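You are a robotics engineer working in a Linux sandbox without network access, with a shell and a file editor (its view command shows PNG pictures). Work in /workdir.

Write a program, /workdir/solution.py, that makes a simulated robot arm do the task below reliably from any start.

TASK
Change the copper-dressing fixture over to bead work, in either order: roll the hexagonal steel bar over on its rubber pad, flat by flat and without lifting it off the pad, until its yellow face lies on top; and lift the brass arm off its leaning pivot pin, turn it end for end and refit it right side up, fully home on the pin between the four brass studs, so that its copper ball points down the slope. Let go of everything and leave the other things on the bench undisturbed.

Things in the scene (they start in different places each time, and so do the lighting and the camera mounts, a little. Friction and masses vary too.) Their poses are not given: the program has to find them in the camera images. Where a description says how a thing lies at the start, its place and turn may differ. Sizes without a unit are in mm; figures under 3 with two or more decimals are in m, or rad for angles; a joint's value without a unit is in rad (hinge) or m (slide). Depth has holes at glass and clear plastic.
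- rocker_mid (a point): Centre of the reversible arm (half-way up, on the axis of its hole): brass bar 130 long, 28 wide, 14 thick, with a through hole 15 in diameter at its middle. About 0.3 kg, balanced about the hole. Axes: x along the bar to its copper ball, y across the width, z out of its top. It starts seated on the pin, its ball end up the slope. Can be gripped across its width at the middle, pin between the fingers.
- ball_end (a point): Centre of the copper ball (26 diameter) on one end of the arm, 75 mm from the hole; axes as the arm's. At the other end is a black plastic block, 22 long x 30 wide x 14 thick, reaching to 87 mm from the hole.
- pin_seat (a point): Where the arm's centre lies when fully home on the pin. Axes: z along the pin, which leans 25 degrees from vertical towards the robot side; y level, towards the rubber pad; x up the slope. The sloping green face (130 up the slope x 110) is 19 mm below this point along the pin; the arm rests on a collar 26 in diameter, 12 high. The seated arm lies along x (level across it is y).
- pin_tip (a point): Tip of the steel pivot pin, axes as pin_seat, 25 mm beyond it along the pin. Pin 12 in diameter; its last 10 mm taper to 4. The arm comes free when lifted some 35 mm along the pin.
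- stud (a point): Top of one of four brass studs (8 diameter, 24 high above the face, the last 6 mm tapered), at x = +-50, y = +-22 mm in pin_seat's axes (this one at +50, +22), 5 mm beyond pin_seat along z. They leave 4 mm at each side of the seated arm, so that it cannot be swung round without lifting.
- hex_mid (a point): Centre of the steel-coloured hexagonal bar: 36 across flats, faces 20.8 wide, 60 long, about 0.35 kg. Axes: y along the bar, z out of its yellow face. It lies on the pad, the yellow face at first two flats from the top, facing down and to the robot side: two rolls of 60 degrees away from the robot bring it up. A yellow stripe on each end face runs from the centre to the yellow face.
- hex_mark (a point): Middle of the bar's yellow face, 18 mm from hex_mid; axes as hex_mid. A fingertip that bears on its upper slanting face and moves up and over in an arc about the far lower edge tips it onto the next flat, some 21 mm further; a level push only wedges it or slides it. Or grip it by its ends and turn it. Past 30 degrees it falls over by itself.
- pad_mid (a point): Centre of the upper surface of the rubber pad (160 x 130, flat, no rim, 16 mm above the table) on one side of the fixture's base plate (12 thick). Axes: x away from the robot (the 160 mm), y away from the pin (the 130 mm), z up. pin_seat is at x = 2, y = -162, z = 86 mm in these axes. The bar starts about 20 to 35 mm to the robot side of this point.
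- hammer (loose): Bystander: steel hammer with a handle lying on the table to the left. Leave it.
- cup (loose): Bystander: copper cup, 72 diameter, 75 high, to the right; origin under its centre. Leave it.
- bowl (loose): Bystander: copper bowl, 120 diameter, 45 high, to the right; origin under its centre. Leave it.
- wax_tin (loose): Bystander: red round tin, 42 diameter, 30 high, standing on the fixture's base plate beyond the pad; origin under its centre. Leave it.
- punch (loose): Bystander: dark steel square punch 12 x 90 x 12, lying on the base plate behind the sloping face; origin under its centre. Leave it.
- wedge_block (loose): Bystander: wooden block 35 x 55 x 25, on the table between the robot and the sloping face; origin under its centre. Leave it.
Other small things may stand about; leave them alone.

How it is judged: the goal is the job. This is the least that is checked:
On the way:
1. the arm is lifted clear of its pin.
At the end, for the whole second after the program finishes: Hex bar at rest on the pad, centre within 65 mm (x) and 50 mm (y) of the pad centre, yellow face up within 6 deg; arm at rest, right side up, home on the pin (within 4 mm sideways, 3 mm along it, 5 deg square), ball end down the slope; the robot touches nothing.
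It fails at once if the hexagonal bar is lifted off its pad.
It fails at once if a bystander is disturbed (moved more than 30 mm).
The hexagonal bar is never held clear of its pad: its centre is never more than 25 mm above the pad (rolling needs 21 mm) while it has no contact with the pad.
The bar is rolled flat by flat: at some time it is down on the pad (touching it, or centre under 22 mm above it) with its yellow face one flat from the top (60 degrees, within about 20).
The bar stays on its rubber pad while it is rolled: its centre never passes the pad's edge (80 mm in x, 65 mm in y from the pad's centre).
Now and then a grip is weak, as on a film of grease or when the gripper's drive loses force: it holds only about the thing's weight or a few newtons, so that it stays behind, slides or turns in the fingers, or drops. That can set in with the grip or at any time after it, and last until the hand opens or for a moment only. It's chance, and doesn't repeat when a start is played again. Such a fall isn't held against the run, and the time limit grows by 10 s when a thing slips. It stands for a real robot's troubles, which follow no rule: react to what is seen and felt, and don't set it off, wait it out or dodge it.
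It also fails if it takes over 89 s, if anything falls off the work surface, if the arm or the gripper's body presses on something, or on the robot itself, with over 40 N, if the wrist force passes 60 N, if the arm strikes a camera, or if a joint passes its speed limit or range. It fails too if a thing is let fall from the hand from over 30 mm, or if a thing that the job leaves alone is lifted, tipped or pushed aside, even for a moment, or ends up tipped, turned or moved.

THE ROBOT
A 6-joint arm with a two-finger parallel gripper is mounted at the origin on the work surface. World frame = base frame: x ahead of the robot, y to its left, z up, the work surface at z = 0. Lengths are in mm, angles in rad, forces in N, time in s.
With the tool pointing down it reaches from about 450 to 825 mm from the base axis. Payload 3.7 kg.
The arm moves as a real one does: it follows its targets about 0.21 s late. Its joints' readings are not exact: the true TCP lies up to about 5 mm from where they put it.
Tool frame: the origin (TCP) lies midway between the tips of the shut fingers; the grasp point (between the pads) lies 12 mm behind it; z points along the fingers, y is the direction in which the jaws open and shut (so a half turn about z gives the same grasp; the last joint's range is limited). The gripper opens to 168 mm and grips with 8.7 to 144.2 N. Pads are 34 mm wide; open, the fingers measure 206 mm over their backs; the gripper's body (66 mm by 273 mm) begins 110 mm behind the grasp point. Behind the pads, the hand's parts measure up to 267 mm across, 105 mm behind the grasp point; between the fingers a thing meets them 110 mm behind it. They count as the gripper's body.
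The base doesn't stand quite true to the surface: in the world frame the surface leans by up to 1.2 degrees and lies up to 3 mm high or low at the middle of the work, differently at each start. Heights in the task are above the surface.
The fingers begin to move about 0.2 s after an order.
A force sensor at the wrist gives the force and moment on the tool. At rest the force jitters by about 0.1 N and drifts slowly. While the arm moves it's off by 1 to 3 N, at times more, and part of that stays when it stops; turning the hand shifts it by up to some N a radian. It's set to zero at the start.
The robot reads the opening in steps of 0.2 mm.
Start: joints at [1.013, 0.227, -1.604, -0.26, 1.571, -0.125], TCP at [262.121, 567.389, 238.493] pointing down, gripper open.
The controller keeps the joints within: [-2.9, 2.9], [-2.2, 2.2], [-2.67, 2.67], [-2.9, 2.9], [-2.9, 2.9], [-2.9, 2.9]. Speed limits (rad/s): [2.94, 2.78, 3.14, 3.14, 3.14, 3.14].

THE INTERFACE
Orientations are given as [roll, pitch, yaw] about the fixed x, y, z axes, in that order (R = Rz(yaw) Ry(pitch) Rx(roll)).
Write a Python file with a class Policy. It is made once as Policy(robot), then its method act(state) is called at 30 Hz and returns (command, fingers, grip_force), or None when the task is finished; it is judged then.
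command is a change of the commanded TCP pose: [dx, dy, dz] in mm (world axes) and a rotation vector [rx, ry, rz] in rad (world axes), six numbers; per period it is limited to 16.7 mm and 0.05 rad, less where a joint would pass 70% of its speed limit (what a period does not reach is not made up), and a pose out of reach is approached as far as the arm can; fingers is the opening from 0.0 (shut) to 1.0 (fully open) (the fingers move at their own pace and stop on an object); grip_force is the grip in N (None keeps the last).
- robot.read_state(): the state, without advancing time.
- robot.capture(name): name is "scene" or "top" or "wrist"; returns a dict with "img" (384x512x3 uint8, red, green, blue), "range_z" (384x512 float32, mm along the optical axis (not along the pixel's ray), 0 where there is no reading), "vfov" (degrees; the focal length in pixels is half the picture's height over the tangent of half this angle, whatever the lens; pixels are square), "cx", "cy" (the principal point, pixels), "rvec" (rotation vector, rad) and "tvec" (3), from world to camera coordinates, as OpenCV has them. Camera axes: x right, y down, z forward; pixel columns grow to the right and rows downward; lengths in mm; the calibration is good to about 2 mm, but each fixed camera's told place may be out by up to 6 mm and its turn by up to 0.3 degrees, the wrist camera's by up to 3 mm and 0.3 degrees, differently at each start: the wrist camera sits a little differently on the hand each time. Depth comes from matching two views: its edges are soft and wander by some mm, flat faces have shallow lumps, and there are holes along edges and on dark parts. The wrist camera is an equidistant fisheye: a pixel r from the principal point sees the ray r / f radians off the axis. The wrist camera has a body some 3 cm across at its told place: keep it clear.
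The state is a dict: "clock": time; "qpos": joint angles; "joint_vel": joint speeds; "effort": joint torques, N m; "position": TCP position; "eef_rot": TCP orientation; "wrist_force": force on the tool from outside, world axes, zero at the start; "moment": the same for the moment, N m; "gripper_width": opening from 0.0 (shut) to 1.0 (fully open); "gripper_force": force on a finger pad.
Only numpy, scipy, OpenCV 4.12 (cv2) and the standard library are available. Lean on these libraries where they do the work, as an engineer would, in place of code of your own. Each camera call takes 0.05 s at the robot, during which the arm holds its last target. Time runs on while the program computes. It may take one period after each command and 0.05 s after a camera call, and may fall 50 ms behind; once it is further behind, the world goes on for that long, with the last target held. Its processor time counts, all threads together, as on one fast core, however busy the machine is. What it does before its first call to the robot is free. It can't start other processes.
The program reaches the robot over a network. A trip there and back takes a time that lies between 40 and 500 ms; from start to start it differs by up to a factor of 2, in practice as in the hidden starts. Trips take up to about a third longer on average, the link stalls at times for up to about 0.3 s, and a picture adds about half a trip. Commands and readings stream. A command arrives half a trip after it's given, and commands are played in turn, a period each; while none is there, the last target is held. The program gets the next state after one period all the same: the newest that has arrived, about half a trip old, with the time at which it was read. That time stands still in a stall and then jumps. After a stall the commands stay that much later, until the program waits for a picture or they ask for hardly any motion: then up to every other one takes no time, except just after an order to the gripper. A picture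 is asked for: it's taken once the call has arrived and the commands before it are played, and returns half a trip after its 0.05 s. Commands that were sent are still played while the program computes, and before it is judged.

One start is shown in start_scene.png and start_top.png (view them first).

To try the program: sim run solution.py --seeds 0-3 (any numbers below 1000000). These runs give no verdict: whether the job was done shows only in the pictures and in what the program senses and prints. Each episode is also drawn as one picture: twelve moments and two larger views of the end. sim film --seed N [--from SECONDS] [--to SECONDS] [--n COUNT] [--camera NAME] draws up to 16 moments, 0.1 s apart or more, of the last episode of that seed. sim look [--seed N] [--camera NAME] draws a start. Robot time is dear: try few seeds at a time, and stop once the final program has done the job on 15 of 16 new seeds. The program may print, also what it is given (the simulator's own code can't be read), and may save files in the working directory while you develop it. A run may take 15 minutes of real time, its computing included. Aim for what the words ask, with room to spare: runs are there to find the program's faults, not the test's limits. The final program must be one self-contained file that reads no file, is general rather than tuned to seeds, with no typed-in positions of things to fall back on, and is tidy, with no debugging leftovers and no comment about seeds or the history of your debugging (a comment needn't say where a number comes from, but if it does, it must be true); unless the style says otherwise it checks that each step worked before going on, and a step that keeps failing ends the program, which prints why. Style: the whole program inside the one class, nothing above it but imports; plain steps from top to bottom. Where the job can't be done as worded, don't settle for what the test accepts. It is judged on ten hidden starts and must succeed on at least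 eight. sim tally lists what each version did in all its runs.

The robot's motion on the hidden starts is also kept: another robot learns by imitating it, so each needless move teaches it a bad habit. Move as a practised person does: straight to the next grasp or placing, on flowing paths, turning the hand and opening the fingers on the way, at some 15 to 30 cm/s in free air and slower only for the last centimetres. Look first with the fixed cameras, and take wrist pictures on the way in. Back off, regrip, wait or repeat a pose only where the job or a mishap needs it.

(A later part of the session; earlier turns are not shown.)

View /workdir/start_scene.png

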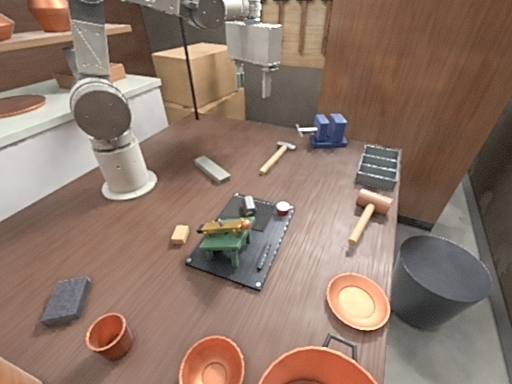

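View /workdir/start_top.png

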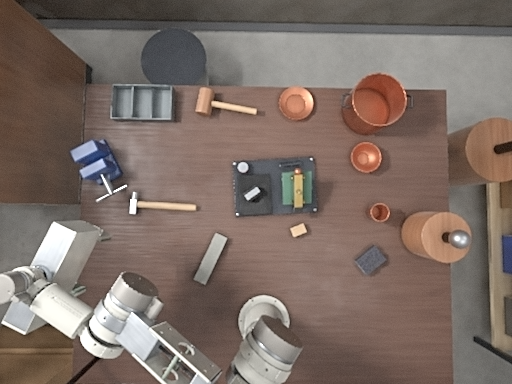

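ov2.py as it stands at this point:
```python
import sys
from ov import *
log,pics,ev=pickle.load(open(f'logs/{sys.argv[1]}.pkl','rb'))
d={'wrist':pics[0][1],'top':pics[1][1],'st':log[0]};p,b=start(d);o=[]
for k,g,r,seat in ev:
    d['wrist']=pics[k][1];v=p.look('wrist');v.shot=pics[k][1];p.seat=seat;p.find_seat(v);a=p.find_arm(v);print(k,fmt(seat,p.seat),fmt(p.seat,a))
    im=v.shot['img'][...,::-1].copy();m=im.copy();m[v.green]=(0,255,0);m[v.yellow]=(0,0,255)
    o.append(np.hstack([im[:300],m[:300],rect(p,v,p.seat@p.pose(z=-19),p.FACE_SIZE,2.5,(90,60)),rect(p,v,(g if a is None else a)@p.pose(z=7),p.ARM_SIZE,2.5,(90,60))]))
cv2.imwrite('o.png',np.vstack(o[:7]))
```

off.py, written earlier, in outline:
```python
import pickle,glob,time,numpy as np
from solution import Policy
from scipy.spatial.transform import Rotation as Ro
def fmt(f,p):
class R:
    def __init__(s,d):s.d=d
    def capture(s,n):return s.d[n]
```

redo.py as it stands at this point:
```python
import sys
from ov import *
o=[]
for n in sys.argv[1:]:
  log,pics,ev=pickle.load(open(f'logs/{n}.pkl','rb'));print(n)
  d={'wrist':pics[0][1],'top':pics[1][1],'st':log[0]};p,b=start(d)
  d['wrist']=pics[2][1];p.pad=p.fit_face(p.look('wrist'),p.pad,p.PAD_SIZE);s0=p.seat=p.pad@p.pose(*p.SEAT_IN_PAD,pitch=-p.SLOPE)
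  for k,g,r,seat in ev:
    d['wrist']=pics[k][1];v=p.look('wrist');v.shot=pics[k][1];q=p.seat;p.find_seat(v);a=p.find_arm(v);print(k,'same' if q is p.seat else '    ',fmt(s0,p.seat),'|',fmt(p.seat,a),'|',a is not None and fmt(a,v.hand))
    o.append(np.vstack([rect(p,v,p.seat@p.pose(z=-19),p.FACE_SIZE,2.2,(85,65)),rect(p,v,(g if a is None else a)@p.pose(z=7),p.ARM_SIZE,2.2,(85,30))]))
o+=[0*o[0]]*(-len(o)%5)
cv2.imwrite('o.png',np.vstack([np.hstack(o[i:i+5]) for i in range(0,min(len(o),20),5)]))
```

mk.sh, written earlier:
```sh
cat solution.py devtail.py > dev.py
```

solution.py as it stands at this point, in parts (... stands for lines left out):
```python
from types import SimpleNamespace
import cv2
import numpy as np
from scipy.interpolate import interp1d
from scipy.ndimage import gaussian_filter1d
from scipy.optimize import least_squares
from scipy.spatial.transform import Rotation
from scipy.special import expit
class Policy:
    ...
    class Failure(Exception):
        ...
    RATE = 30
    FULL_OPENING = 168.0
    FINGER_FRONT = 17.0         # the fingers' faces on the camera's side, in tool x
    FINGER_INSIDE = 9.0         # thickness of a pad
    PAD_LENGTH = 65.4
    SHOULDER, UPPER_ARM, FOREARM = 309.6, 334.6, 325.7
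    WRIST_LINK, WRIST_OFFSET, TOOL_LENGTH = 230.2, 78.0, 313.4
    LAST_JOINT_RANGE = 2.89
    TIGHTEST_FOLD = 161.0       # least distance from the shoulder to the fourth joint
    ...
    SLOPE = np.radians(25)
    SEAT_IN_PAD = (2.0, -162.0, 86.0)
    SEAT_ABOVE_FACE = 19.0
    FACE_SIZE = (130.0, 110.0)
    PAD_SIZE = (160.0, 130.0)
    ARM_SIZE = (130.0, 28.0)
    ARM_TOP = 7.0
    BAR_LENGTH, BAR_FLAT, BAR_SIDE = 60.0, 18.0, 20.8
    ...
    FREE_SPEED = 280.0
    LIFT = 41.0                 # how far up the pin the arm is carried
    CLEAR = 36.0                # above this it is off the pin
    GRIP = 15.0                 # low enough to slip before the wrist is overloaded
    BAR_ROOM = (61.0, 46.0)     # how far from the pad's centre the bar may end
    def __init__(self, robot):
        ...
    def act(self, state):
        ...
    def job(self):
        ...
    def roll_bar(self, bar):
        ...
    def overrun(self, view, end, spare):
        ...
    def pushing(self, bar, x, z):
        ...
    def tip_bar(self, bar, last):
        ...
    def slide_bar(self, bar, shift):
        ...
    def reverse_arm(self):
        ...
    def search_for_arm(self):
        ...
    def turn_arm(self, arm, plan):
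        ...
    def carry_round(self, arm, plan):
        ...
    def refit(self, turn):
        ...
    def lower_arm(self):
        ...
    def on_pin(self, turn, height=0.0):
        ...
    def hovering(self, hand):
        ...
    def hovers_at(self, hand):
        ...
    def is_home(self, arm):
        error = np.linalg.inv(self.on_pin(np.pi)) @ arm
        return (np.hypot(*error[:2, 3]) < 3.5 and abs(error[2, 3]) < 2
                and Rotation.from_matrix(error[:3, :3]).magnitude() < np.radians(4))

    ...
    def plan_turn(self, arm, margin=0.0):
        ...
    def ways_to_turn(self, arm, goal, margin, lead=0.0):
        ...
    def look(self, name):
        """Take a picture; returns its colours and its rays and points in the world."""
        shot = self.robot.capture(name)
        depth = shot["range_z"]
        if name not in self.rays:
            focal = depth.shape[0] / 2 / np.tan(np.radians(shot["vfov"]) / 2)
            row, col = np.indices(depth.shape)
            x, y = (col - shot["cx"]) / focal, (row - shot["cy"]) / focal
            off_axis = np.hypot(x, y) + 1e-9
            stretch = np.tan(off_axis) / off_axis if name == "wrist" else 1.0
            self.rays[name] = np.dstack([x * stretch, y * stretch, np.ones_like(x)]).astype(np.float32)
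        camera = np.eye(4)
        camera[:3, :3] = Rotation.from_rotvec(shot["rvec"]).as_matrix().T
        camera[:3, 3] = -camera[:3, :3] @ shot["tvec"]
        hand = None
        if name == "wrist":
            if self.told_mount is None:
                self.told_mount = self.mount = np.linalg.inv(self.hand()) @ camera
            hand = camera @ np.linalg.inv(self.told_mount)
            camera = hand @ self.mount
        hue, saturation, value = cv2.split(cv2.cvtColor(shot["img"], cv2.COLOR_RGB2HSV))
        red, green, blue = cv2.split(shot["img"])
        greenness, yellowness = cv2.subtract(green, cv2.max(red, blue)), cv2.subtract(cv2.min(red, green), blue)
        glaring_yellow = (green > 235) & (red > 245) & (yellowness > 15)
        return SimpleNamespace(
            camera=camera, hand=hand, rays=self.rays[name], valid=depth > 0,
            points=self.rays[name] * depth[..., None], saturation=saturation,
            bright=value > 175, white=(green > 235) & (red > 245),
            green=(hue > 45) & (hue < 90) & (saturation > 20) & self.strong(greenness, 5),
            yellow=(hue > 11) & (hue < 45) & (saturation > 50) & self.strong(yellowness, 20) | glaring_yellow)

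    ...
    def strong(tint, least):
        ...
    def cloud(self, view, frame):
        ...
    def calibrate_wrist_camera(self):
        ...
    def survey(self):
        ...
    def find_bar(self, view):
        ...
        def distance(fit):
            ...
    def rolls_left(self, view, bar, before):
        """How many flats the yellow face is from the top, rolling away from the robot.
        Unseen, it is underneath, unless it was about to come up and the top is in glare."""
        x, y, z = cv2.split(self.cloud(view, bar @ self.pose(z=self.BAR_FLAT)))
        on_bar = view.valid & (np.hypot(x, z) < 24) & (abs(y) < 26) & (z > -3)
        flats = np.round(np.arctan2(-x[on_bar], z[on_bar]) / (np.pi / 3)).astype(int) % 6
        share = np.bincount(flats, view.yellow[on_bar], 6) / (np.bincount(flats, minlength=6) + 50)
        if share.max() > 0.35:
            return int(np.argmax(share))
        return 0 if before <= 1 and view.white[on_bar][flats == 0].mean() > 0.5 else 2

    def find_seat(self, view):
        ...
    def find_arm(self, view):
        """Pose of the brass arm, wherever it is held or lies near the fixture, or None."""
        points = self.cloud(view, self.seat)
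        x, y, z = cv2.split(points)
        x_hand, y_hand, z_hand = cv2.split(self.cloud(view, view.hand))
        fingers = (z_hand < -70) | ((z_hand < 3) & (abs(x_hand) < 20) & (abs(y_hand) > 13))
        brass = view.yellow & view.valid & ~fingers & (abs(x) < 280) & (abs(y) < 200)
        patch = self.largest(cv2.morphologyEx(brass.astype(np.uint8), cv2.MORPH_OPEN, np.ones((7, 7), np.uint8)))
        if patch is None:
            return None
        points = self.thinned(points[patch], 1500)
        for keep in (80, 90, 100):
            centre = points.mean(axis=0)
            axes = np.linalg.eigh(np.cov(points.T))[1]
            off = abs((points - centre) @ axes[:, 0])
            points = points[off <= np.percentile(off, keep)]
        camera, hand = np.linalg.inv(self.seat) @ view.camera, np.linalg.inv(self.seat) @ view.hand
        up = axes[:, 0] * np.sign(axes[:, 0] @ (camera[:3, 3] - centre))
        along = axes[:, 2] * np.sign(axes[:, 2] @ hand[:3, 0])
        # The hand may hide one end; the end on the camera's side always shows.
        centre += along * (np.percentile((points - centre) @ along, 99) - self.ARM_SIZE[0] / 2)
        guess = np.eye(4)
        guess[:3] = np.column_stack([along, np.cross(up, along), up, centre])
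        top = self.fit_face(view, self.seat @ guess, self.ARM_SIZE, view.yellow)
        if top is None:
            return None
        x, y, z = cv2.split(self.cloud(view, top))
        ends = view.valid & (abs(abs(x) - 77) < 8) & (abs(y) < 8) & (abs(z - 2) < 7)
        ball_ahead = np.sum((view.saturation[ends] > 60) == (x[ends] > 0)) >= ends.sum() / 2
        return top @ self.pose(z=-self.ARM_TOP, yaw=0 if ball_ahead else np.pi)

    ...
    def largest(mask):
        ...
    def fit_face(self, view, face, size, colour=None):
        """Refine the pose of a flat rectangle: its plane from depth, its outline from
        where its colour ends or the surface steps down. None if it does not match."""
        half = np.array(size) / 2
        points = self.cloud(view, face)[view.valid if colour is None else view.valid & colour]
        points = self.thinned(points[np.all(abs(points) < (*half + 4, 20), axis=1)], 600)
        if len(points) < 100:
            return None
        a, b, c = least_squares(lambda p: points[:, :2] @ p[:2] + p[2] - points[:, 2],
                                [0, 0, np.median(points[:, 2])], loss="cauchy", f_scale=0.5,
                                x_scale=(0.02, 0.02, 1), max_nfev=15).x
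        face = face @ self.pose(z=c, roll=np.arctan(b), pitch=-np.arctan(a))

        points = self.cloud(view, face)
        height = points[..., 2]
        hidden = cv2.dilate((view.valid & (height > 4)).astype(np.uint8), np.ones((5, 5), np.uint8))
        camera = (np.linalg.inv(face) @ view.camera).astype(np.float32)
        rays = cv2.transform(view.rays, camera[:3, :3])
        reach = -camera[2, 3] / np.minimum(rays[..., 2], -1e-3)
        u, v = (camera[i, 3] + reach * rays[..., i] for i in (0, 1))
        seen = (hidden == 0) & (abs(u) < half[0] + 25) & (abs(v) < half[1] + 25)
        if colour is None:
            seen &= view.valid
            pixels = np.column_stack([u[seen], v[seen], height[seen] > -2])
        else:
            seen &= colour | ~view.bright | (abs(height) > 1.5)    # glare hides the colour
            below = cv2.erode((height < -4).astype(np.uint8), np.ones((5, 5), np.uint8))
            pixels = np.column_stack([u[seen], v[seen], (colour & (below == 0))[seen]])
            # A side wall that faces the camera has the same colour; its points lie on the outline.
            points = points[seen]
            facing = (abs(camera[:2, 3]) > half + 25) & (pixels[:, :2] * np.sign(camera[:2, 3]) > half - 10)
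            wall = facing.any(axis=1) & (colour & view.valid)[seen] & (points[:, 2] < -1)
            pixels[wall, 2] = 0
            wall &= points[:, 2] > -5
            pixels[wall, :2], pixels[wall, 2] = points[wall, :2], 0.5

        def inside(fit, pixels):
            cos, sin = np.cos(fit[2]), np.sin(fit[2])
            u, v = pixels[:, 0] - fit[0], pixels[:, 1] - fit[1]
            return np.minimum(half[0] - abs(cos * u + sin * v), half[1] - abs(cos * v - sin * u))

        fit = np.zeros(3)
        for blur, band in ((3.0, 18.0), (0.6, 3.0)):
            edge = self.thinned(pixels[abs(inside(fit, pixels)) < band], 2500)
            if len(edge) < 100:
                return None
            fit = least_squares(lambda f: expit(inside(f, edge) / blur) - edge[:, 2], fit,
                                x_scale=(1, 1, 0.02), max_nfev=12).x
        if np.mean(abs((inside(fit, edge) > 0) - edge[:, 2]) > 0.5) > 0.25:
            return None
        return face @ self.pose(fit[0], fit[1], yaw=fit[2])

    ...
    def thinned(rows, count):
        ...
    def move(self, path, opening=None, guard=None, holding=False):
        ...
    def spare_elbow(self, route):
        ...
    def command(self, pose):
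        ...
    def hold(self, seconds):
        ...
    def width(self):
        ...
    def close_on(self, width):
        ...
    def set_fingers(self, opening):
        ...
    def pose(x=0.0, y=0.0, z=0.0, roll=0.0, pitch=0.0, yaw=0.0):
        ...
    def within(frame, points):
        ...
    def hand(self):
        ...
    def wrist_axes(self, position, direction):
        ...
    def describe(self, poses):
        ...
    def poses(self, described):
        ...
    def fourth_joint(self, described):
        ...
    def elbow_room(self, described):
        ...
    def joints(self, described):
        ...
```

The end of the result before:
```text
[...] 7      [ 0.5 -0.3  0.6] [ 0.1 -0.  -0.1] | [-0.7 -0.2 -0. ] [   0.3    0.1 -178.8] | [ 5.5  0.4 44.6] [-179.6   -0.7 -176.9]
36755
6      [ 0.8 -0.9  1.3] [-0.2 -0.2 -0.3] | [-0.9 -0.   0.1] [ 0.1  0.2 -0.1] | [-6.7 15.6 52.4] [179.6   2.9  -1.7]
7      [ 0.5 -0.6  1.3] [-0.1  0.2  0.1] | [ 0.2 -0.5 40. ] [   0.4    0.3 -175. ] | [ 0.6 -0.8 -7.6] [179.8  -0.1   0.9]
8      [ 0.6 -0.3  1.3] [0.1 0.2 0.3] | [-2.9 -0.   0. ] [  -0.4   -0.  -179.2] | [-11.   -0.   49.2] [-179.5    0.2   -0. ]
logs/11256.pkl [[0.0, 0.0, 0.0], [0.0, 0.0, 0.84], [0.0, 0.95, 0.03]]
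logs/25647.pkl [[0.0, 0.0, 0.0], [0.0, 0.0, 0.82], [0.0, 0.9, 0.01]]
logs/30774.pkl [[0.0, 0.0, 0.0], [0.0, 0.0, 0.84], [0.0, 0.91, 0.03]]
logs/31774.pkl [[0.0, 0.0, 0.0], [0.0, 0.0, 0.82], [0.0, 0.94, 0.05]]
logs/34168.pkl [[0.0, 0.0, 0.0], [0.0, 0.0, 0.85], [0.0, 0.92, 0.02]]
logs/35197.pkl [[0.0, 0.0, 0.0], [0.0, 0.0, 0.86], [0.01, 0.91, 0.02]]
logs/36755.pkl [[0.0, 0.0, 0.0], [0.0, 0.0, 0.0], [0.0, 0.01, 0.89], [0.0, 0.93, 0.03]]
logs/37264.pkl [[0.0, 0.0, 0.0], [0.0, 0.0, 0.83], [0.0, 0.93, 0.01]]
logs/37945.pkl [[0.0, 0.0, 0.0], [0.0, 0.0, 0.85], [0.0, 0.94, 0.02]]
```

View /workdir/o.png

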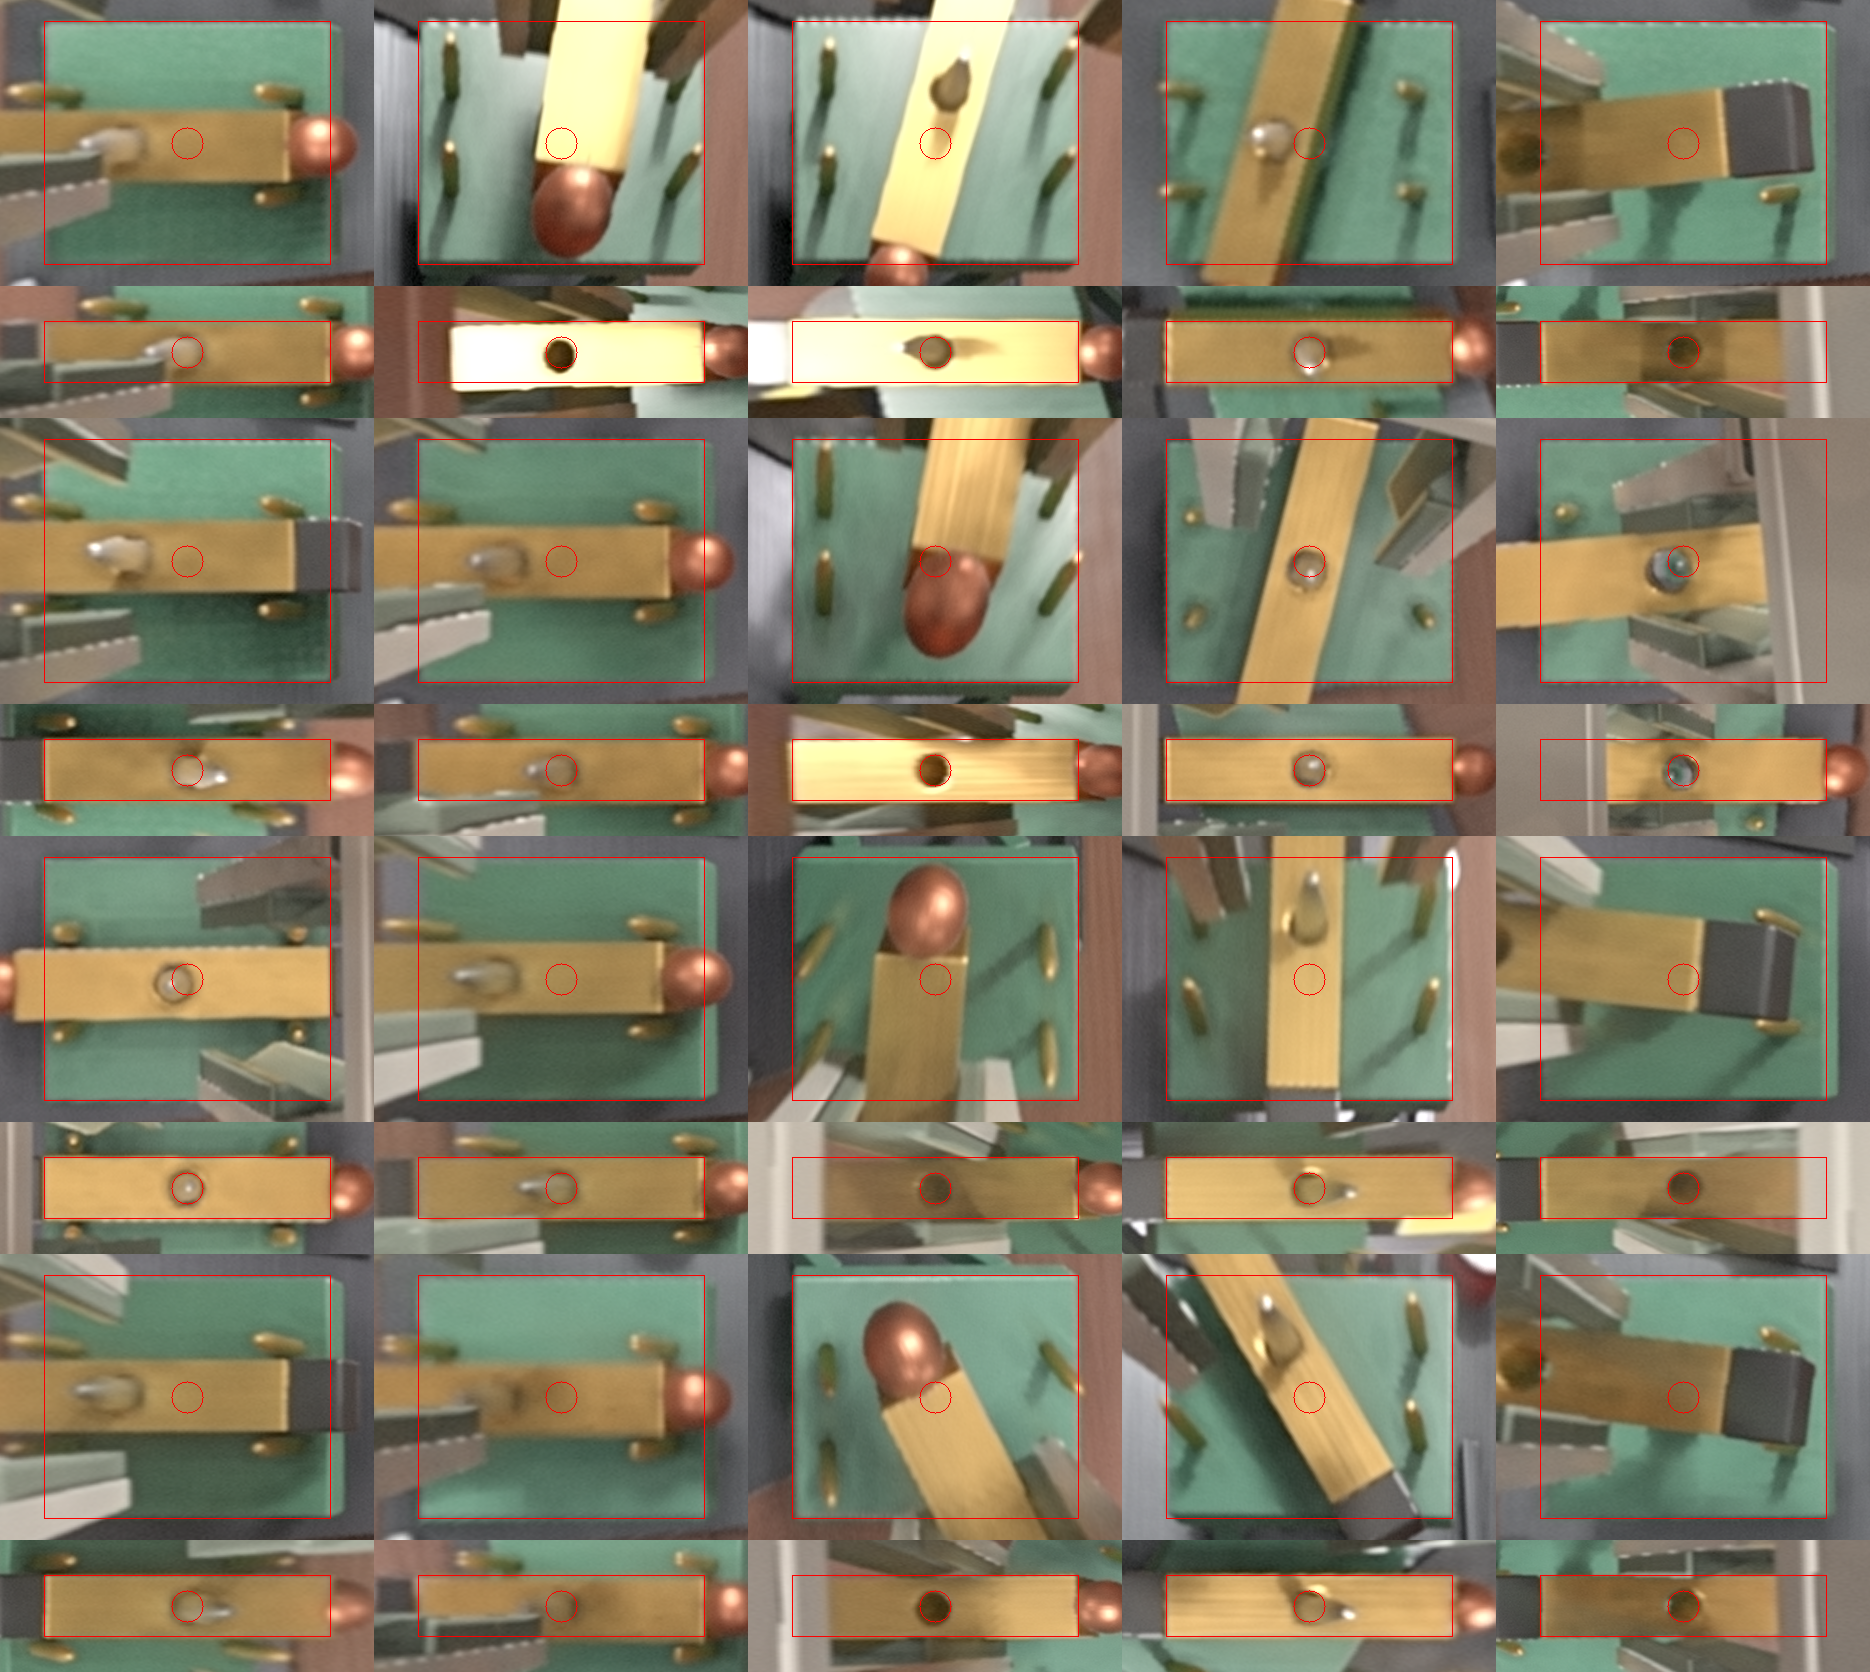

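```bash
cd /workdir; python3 ov2.py 34168; cp o.png a.png; python3 ov2.py 35197; python3 - <<'E'
from off import *
import cv2
cv2.imwrite('o.png',np.vstack([cv2.imread('a.png')[300:600],cv2.imread('o.png')[300:]]))
for f in sorted(glob.glob('logs/*')):
    log,pics,ev=pickle.load(open(f,'rb'))
    d={'wrist':pics[0][1],'top':pics[1][1],'st':log[0]};p,b=start(d);o=[]
    for k,g,r,seat in ev:
        if r is None: continue
        d['wrist']=pics[k][1];v=p.look('wrist');x,y,z=cv2.split(p.cloud(v,r));h=cv2.cvtColor(d['wrist']['img'],cv2.COLOR_RGB2HSV)
        m=v.valid&(abs(x)<58)&(abs(x)>12)&(abs(y)<9)&(abs(z-7)<1.5);bl=v.valid&(np.hypot(x-76,y)<8)&(z>7)&(z<15)
        o.append((int(np.percentile(h[m][:,0],5)),round(v.yellow[m].mean(),2).item(),int(np.median(h[bl][:,0])) if bl.any() else None,int(np.median(h[bl][:,1])) if bl.any() else None))
    print(f,o)
E
```

View /workdir/o.png

```text
5 [-0. -0. -0.] [ 0.1 -0.   0. ] [-0.9  0.3  0.1] [-0.2  0.   0.3]
6 [-0.  0.  0.] [-0.1 -0.   0. ] [ 2.1 -2.3 42.7] [  0.    0.5 177. ]
7 [ 0. -0.  0.] [-0.  0.  0.] [-1.5  0.6  0.1] [   0.6    0.2 -179.8]
5 [-0. -0. -0.] [ 0. -0.  0.] [-1.  -0.5  0.1] [ 0.3 -0.2 -0.6]
6 [-0. -0.  0.] [ 0.  0. -0.] [ 2.6 -2.1 40.6] [  0.5   0.2 175.7]
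7 [ 0.   0.1 -0.1] [-0.1  0.  -0. ] [0.3 0.6 0.1] [ -0.    0.1 179.4]
logs/11256.pkl [(19, 1.0, 9, 131), (19, 1.0, 9, 138), (18, 1.0, 9, 130), (19, 1.0, None, None), (19, 1.0, None, None)]
logs/25647.pkl [(17, 1.0, 9, 130), (18, 1.0, 9, 127), (18, 1.0, 9, 115), (17, 1.0, None, None), (17, 1.0, 8, 125)]
logs/30774.pkl [(18, 1.0, 9, 129), (17, 1.0, None, None), (17, 1.0, None, None)]
logs/31774.pkl [(19, 1.0, 9, 134), (17, 1.0, 9, 134), (18, 1.0, 10, 113), (17, 1.0, None, None), (18, 1.0, 9, 117)]
logs/34168.pkl [(18, 1.0, 10, 122), (17, 0.96, None, None), (17, 1.0, None, None)]
logs/35197.pkl [(16, 1.0, 9, 137), (16, 1.0, None, None), (16, 1.0, None, None)]
logs/36755.pkl [(18, 1.0, 10, 133), (18, 1.0, 10, 133), (18, 1.0, 10, 132)]
logs/37264.pkl [(18, 1.0, 9, 127), (18, 1.0, 9, 127), (18, 1.0, None, None), (18, 1.0, 9, 121)]
logs/37945.pkl [(18, 1.0, 9, 136), (18, 1.0, 9, 139), (18, 1.0, 8, 142), (18, 1.0, 8, 142), (18, 1.0, 9, 137)]
```

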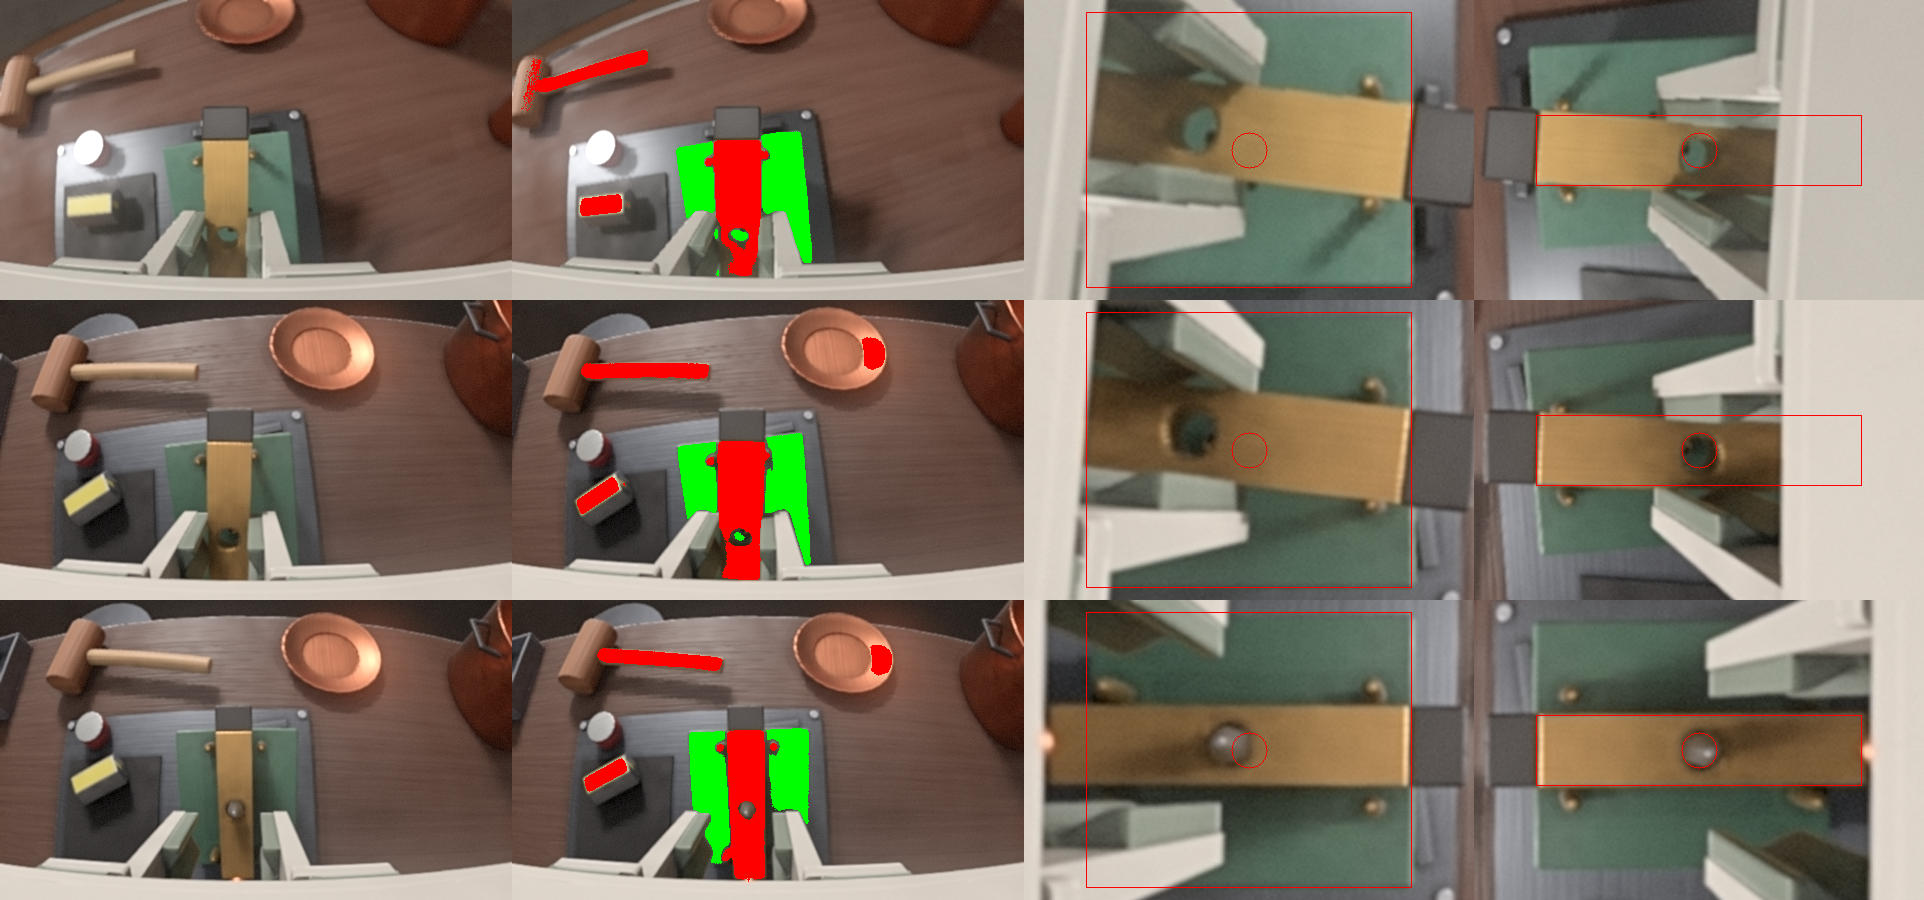

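```bash
cd /workdir; python3 - <<'E'
s=open('solution.py').read()
def rep(a,b):
    global s
    assert s.count(a)==1,(a,s.count(a))
    s=s.replace(a,b)
rep("(hue > 11) & (hue < 45) & (saturation > 50) & self.strong(yellowness, 20) | glaring_yellow)","(hue > 13) & (hue < 45) & (saturation > 50) & self.strong(yellowness, 8) | glaring_yellow,\n            vivid=yellowness > 18)")
rep("view.yellow[on_bar], 6)","(view.yellow & view.vivid)[on_bar], 6)")
rep("brass = view.yellow & view.valid","brass = view.yellow & view.vivid & view.valid")
rep("((3.0, 18.0), (0.6, 3.0))","((3.0, 18.0), (1.2, 6.0), (0.6, 3.0))")
rep("np.hypot(*error[:2, 3]) < 3.5","np.hypot(*error[:2, 3]) < 4")
open('solution.py','w').write(s)
E
python3 redo.py 34168 35197 30774 36755 37264 37945 31774 11256 25647| cut -c1-150
cat > droptail.py <<'E'

Dev = Policy
class Policy(Dev):
    """Test only: loosen the fingers once during the first carry."""
    def carry_round(s, arm, plan):
        if not hasattr(s,'t_drop'):
            n=int(abs(s.spy.pics[1][1]['tvec'][2])*1000)%100000
            s.t_drop=s.state['clock']+{37118:0.1,51656:1.3,67754:2.0,35232:2.45}.get(n,1.7); s.say('drop at',round(s.t_drop,1))
        return (yield from super().carry_round(arm,plan))
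    def act(s, st):
        c=super().act(st)
        if c is not None and hasattr(s,'t_drop') and s.t_drop<st['clock']<s.t_drop+0.6 and s.opening==0:
            c=(c[0],(29.5 if s.width()<29.6 else 35)/168,c[2])
        return c
E
sh mk.sh; cat dev.py droptail.py > drop.py; sim run drop.py --seeds 4,13,10,3 | grep -v " bar "
```

```text
34168
5      [ 1.2 -1.2  1.7] [-0.1 -0.5 -0.2] | [-1.   0.2  0.1] [-0.8 -0.1  0.3] | [10.   6.1 54.6] [ 178.8   -1.  -156.6]
6      [ 1.9 -0.6  1.8] [0.1 0.  0.6] | [ 2.2  0.5 42.8] [  0.1   0.4 173.3] | [ 2.1  0.3 -7.9] [ 179.9   -0.3 -179.8]
7      [ 1.8 -0.6  1.8] [0.  0.2 0.3] | [-1.5  0.6 -0.1] [   0.2    0.3 -179.6] | [ 5.1  0.2 45. ] [180.   -0.3 180. ]
35197
5      [ 0.1 -0.8  1. ] [-0.1 -0.1  0.7] | [-1.4 -0.6  0.1] [ 0.3 -0.2 -0.6] | [11.7  5.7 54.8] [-179.9   -1.1 -168. ]
6      [ 0.2 -0.5  1.1] [ 0.1  0.1 -0. ] | [ 2.9  0.5 40.6] [  0.4   0.2 172.3] | [ 2.9  1.2 -7.9] [-179.8    0.  -177.1]
7      [ 0.3 -0.8  1.2] [ 0.1 -0.   0.4] | [ 0.3  0.5 -0. ] [ -0.2   0.  179.6] | [ 7.7 -1.5 49.1] [179.9  -0.2 179.4]
30774
5      [-0.5  0.8  0.4] [ 0.3 -0.1  0.6] | [-1.2 -0.7  0. ] [ 0.6  0.1 -0.8] | [11.7  5.2 56.5] [-179.1   -0.9 -161.1]
6      [ 0.6 -0.   0.4] [ 0.1 -0.1 -0.1] | [ 0.5  1.  42.5] [ -0.5  -0.5 170.1] | [ 1.2  0.4 -7.9] [ 179.8   -0.5 -175.6]
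7      [ 0.5 -0.2  0.6] [ 0.1 -0.  -0. ] | [-0.7 -0.2 -0. ] [   0.3    0.1 -178.8] | [ 5.5  0.4 44.6] [-179.6   -0.7 -176.9]
36755
6      [ 0.8 -0.9  1.3] [-0.2 -0.3 -0.4] | [-1.2 -0.1  0.1] [-0.3  0.2 -0.1] | [-6.4 15.3 52.6] [-180.     2.9   -1.7]
7      [ 0.5 -0.6  1.3] [-0.1  0.2  0. ] | [ 0.8 -0.5 40. ] [   0.4    0.3 -175. ] | [ 1.2 -0.9 -7.6] [179.8  -0.1   0.9]
8      [ 0.5 -0.3  1.3] [0.1 0.2 0.2] | [-2.7 -0.   0. ] [  -0.1   -0.  -179.2] | [-10.8   0.2  49.2] [-179.8    0.2   -0.1]
37264
5      [ 2.4 -0.7 -0.4] [-0.4 -0.1  0. ] | [-1.6 -0.1  0.1] [ 0.  -0.  -0.2] | [19.9 20.2 56.3] [179.5  29.2   0. ]
6      [-0.3 -3.2  0.5] [-0.1  0.2  0.4] | [ 4.2  1.8 39.1] [   0.5   -1.1 -100.8] | [-2.7 -1.5 -5.2] [179.7  30.    1.8]
7      [-0.7 -4.   0.4] [-0.2  0.3  0.3] | [-0.8  1.8  0.2] [   0.1   -0.1 -105.7] | [15.8  6.8 77.1] [-179.4   28.5    2.2]
8      [ 2.8 -1.3 -0. ] [-0.3 -0.3  0.2] | [-1.7  0.8  0.2] [  -1.8   -0.3 -105.8] | [  0.9  -5.4 164.8] [-180.    23.2  104.8]
9      [ 2.3 -0.6 -0.1] [-0.2 -0.1  0.1] | [-0.8 -3.9 41. ] [   1.6    0.5 -175. ] | [ 4.6  0.3 -5.1] [-178.3   25.5 -178.3]
10      [ 2.2 -0.6 -0.3] [-0.2 -0.1  0.1] | [-0.9 -0.2  0.2] [   0.1   -0.  -179.7] | [-15.5   0.8  48. ] [-178.1   25.3 -178.6]
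37945
5      [ 2.1 -1.4 -0.2] [-0.2  0.2 -0.2] | [-1.6  0.4  0.2] [-0.3 -0.  -0.2] | [14.1 13.3 56.5] [179.8  24.8   0.3]
6      [-0.3 -4.   0.1] [-0.2  0.4  0.1] | [ 1.7  1.2 38.9] [  -0.1   -0.5 -101.4] | [-3.6 -0.5 -4.4] [-179.6   35.1    0.9]
7      [0.  0.8 0.5] [ 0.1 -0.1 -0.2] | [-1.5  0.2  0. ] [   0.1    0.1 -104.2] | [-28.3  -0.1  44.1] [178.  -22.6   0.7]
8      [ 1.  -0.8  0.6] [-0.2 -0.2 -0.5] | [-2.8 -0.5 40.5] [  -0.8    0.1 -175.6] | [ 1.4 -0.7 -5.9] [-179.5  -25.     0.8]
9      [ 1.5 -0.4  0.4] [-0.2  0.1 -0.2] | [-2.  -0.3  0. ] [   0.4    0.1 -179.2] | [-31.1  -0.4  41.9] [-179.8  -24.5   -0.1]
31774
5      [ 2.6 -0.6 -0.5] [-0.1  0.  -0.1] | [-0.9  0.   0.1] [-0.1  0.1 -0.1] | [18.4  9.4 55.7] [179.9  29.5   0.2]
6      [ 0.9  1.6 -0.4] [ 0.1 -0.3  0.1] | [ 0.6 -1.4 37.4] [ 1.7 -0.5 84.4] | [-2.6 -0.5 -4.8] [179.   30.1  -0.2]
7      [ 0.7 -3.2  0.3] [-0.1  0.2  0.4] | [-1.  -0.4  0.1] [-0.5 -0.1 88.2] | [-14.7  -1.6  53.5] [-178.2   28.  -169.9]
8      [ 2.5 -1.1 -0.4] [-0.3 -0.1  0.3] | [-2.8  0.3 40.5] [ -0.6  -0.4 173.6] | [ 3.9  0.5 -4.7] [ 179.6   29.9 -179. ]
9      [ 2.7 -0.7 -0.5] [-0.2  0.   0.2] | [-0.6 -0.8  0.1] [  -0.4    0.1 -179.8] | [-19.1  -0.9  46.9] [ 179.    29.6 -179.4]
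11256
5      [0.6 0.  2. ] [-0.1 -0.2 -0.4] | [-1.6 -0.1 -0. ] [-0.1 -0.1  0. ] | [-5.6 10.1 51.7] [179.7   3.1   1.6]
6      [-0.3 -0.3  2. ] [-0.3 -0.5  0.5] | [ 1.8  1.6 42.1] [  0.2   0.3 -70.7] | [ 1.2 -0.4 -7.6] [179.6  -0.1   0.4]
7      [-0.4 -0.2  2.2] [-0.6  0.   0.3] | [-1.5  0.7 -0.1] [  0.1   0.2 -73.9] | [11.5  3.6 56.4] [179.6  -0.3 172.8]
8      [ 0.3 -0.1  2. ] [-0.2 -0.1 -0.1] | [-0.5  1.4 43.2] [   0.3   -0.1 -175. ] | [-0.4  0.4 -7.7] [-179.8   -0.1 -179.7]
9      [ 0.1 -0.2  2. ] [-0.2 -0.3 -0.4] | [-0.8 -0.1  0. ] [  -0.    -0.1 -178.8] | [ 5.3  0.1 45. ] [-179.8   -0.2 -180. ]
25647
5      [ 3.1 -1.3  0. ] [-0.3 -0.1 -0.2] | [-1.3  0.4  0. ] [0.1 0.2 0.4] | [20.3 18.2 56. ] [179.1  29.   -1.3]
6      [-1.4  1.9 -0.1] [ 0.4  0.1 -0.1] | [ 4.5 -1.6 40.4] [ -0.5   0.3 116.5] | [-3.1 -1.  -5.1] [-179.4   30.2    1.3]
7      [ 2.6 -3.   0.6] [-0.4 -0.1  0.2] | [-1.   0.8  0.1] [ -0.4  -0.  120.4] | [-15.1   1.2  53.7] [-178.    28.9 -174.9]
8      [3.3 0.1 0.4] [-0.4  0.1  0.4] | [-2.5 -1.3 40.3] [  0.4   0.3 172.4] | [ 1.9  0.7 -5.5] [-179.5   25.  -178.7]
9      [3.2 0.3 0.2] [-0.2 -0.   0.3] | [-1.4  0.1  0.1] [  -0.4    0.1 -179.4] | [-18.4   1.1  47.9] [-179.7   24.8 -179.3]
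seed 4: stopped at 14.11 s: the force at the wrist passed 60 N (14.11 s, 0.07 s of it while the program computed)
  peaks (forces smoothed over 0.04 s; joint_speed as a share of its limit): {'wrist_N': 60.25, 'joint_speed': 0.44}
  printed:
    7.3 plan [ 0.  0. -9.] [180.   0. 180.] [ 11. 180.] 47
    10.1 seat moved [-0.3 -0.4  1.8] [-0.3 -0.2  0.6]
    10.1 arm: on seat [-0.9  0.   0.1] [-0.5 -0.  -0. ]  tcp in arm [11.8  7.1 54.3] [ 179.1   -1.  -162.7]
    10.1 plan [ 0.  0. -9.] [180.   0. 180.] [  9. 180.] 46
    11.8 closed True 30.1 15.1 0.48
    11.8 drop at 11.9
    13.1 GUARD [1.1 0.8 0.4] 18.0
seed 13: stopped at 15.21 s: the force at the wrist passed 60 N (15.21 s, 0.17 s of it while the program computed)
  peaks (forces smoothed over 0.04 s; joint_speed as a share of its limit): {'wrist_N': 61.44, 'joint_speed': 0.44}
  printed:
    7.1 plan [ 0.  0. -9.] [180.   0. 180.] [  5. 180.] 44
    9.9 seat moved [-0.4 -0.1  0.4] [0.3 0.5 0.5]
    9.9 arm: on seat [-1.4 -0.2  0.1] [-0.2 -0.2 -0.4]  tcp in arm [10.6  6.4 56.1] [-179.9   -0.6 -169.2]
    9.9 plan [ 0.  0. -9.] [180.   0. 180.] [  4. 180.] 44
    11.6 closed True 29.7 15.1 0.47
    11.6 drop at 12.9
    14.1 GUARD [0.4 0.6 1. ] 23.1
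seed 10: stopped at 13.67 s: the force at the wrist passed 60 N (13.67 s)
  peaks (forces smoothed over 0.04 s; joint_speed as a share of its limit): {'wrist_N': 66.26, 'joint_speed': 0.39}
  printed:
    7.3 plan [ 0.  0. -9.] [180.   0. 180.] [  2. 180.] 43
    10.3 seat moved [-0.7 -0.7  2.1] [-0.5 -0.3  0.4]
    10.3 arm: on seat [-0.9 -0.2  0.1] [-0.1  0.2 -0.2]  tcp in arm [10.9  4.8 53.6] [ 179.5   -0.9 -172.1]
    10.3 plan [ 0.  0. -9.] [180.   0. 180.] [ -0. 180.] 42
    12.1 closed True 28.0 14.7 0.63
    12.1 drop at 14.1
    12.9 GUARD [ 1.3 -0.6 -0. ] 21.0
    13.4 GUARD [-0.2  0.1  0.2] 0.5
seed 3: stopped at 15.88 s: the force at the wrist passed 60 N (15.88 s, 0.23 s of it while the program computed)
  peaks (forces smoothed over 0.04 s; joint_speed as a share of its limit): {'wrist_N': 63.26, 'joint_speed': 0.46}
  printed:
    7.3 plan [ 0.  0. -9.] [180.   0.   0.] [  -0. -180.] 42
    8.5 seat moved [ 1.7 -0.3  1.3] [ 0.   0.1 -0.2]
    8.5 arm: on seat [-1.3 -0.  -0. ] [-0.6 -0.   0.1]  tcp in arm [-8.2 13.7 52.1] [-179.9    2.4    0. ]
    8.5 plan [ 0.  0. -9.] [180.   0.   0.] [   0. -180.] 42
    10.2 closed True 28.0 15.1 0.46
    10.2 drop at 12.7
    13.2 seat moved [-1.4 -1.1  0.1] [-0.2 -0.3  0.5]
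    13.2 arm: on seat [-1.1 -0.1 12. ] [  10.7    2.7 -170.4]  tcp in arm [-3.5  2.4 19.8] [169.2  -3.7  -3. ]
    14.0 GUARD [-0.8  0.6 -0.9] 21.0
seed 3 drawn, picture: /workdir/pics/film_42_3.png
seed 4 drawn, picture: /workdir/pics/film_42_4.png
seed 10 drawn, picture: /workdir/pics/film_42_10.png
seed 13 drawn, picture: /workdir/pics/film_42_13.png
4 run
```

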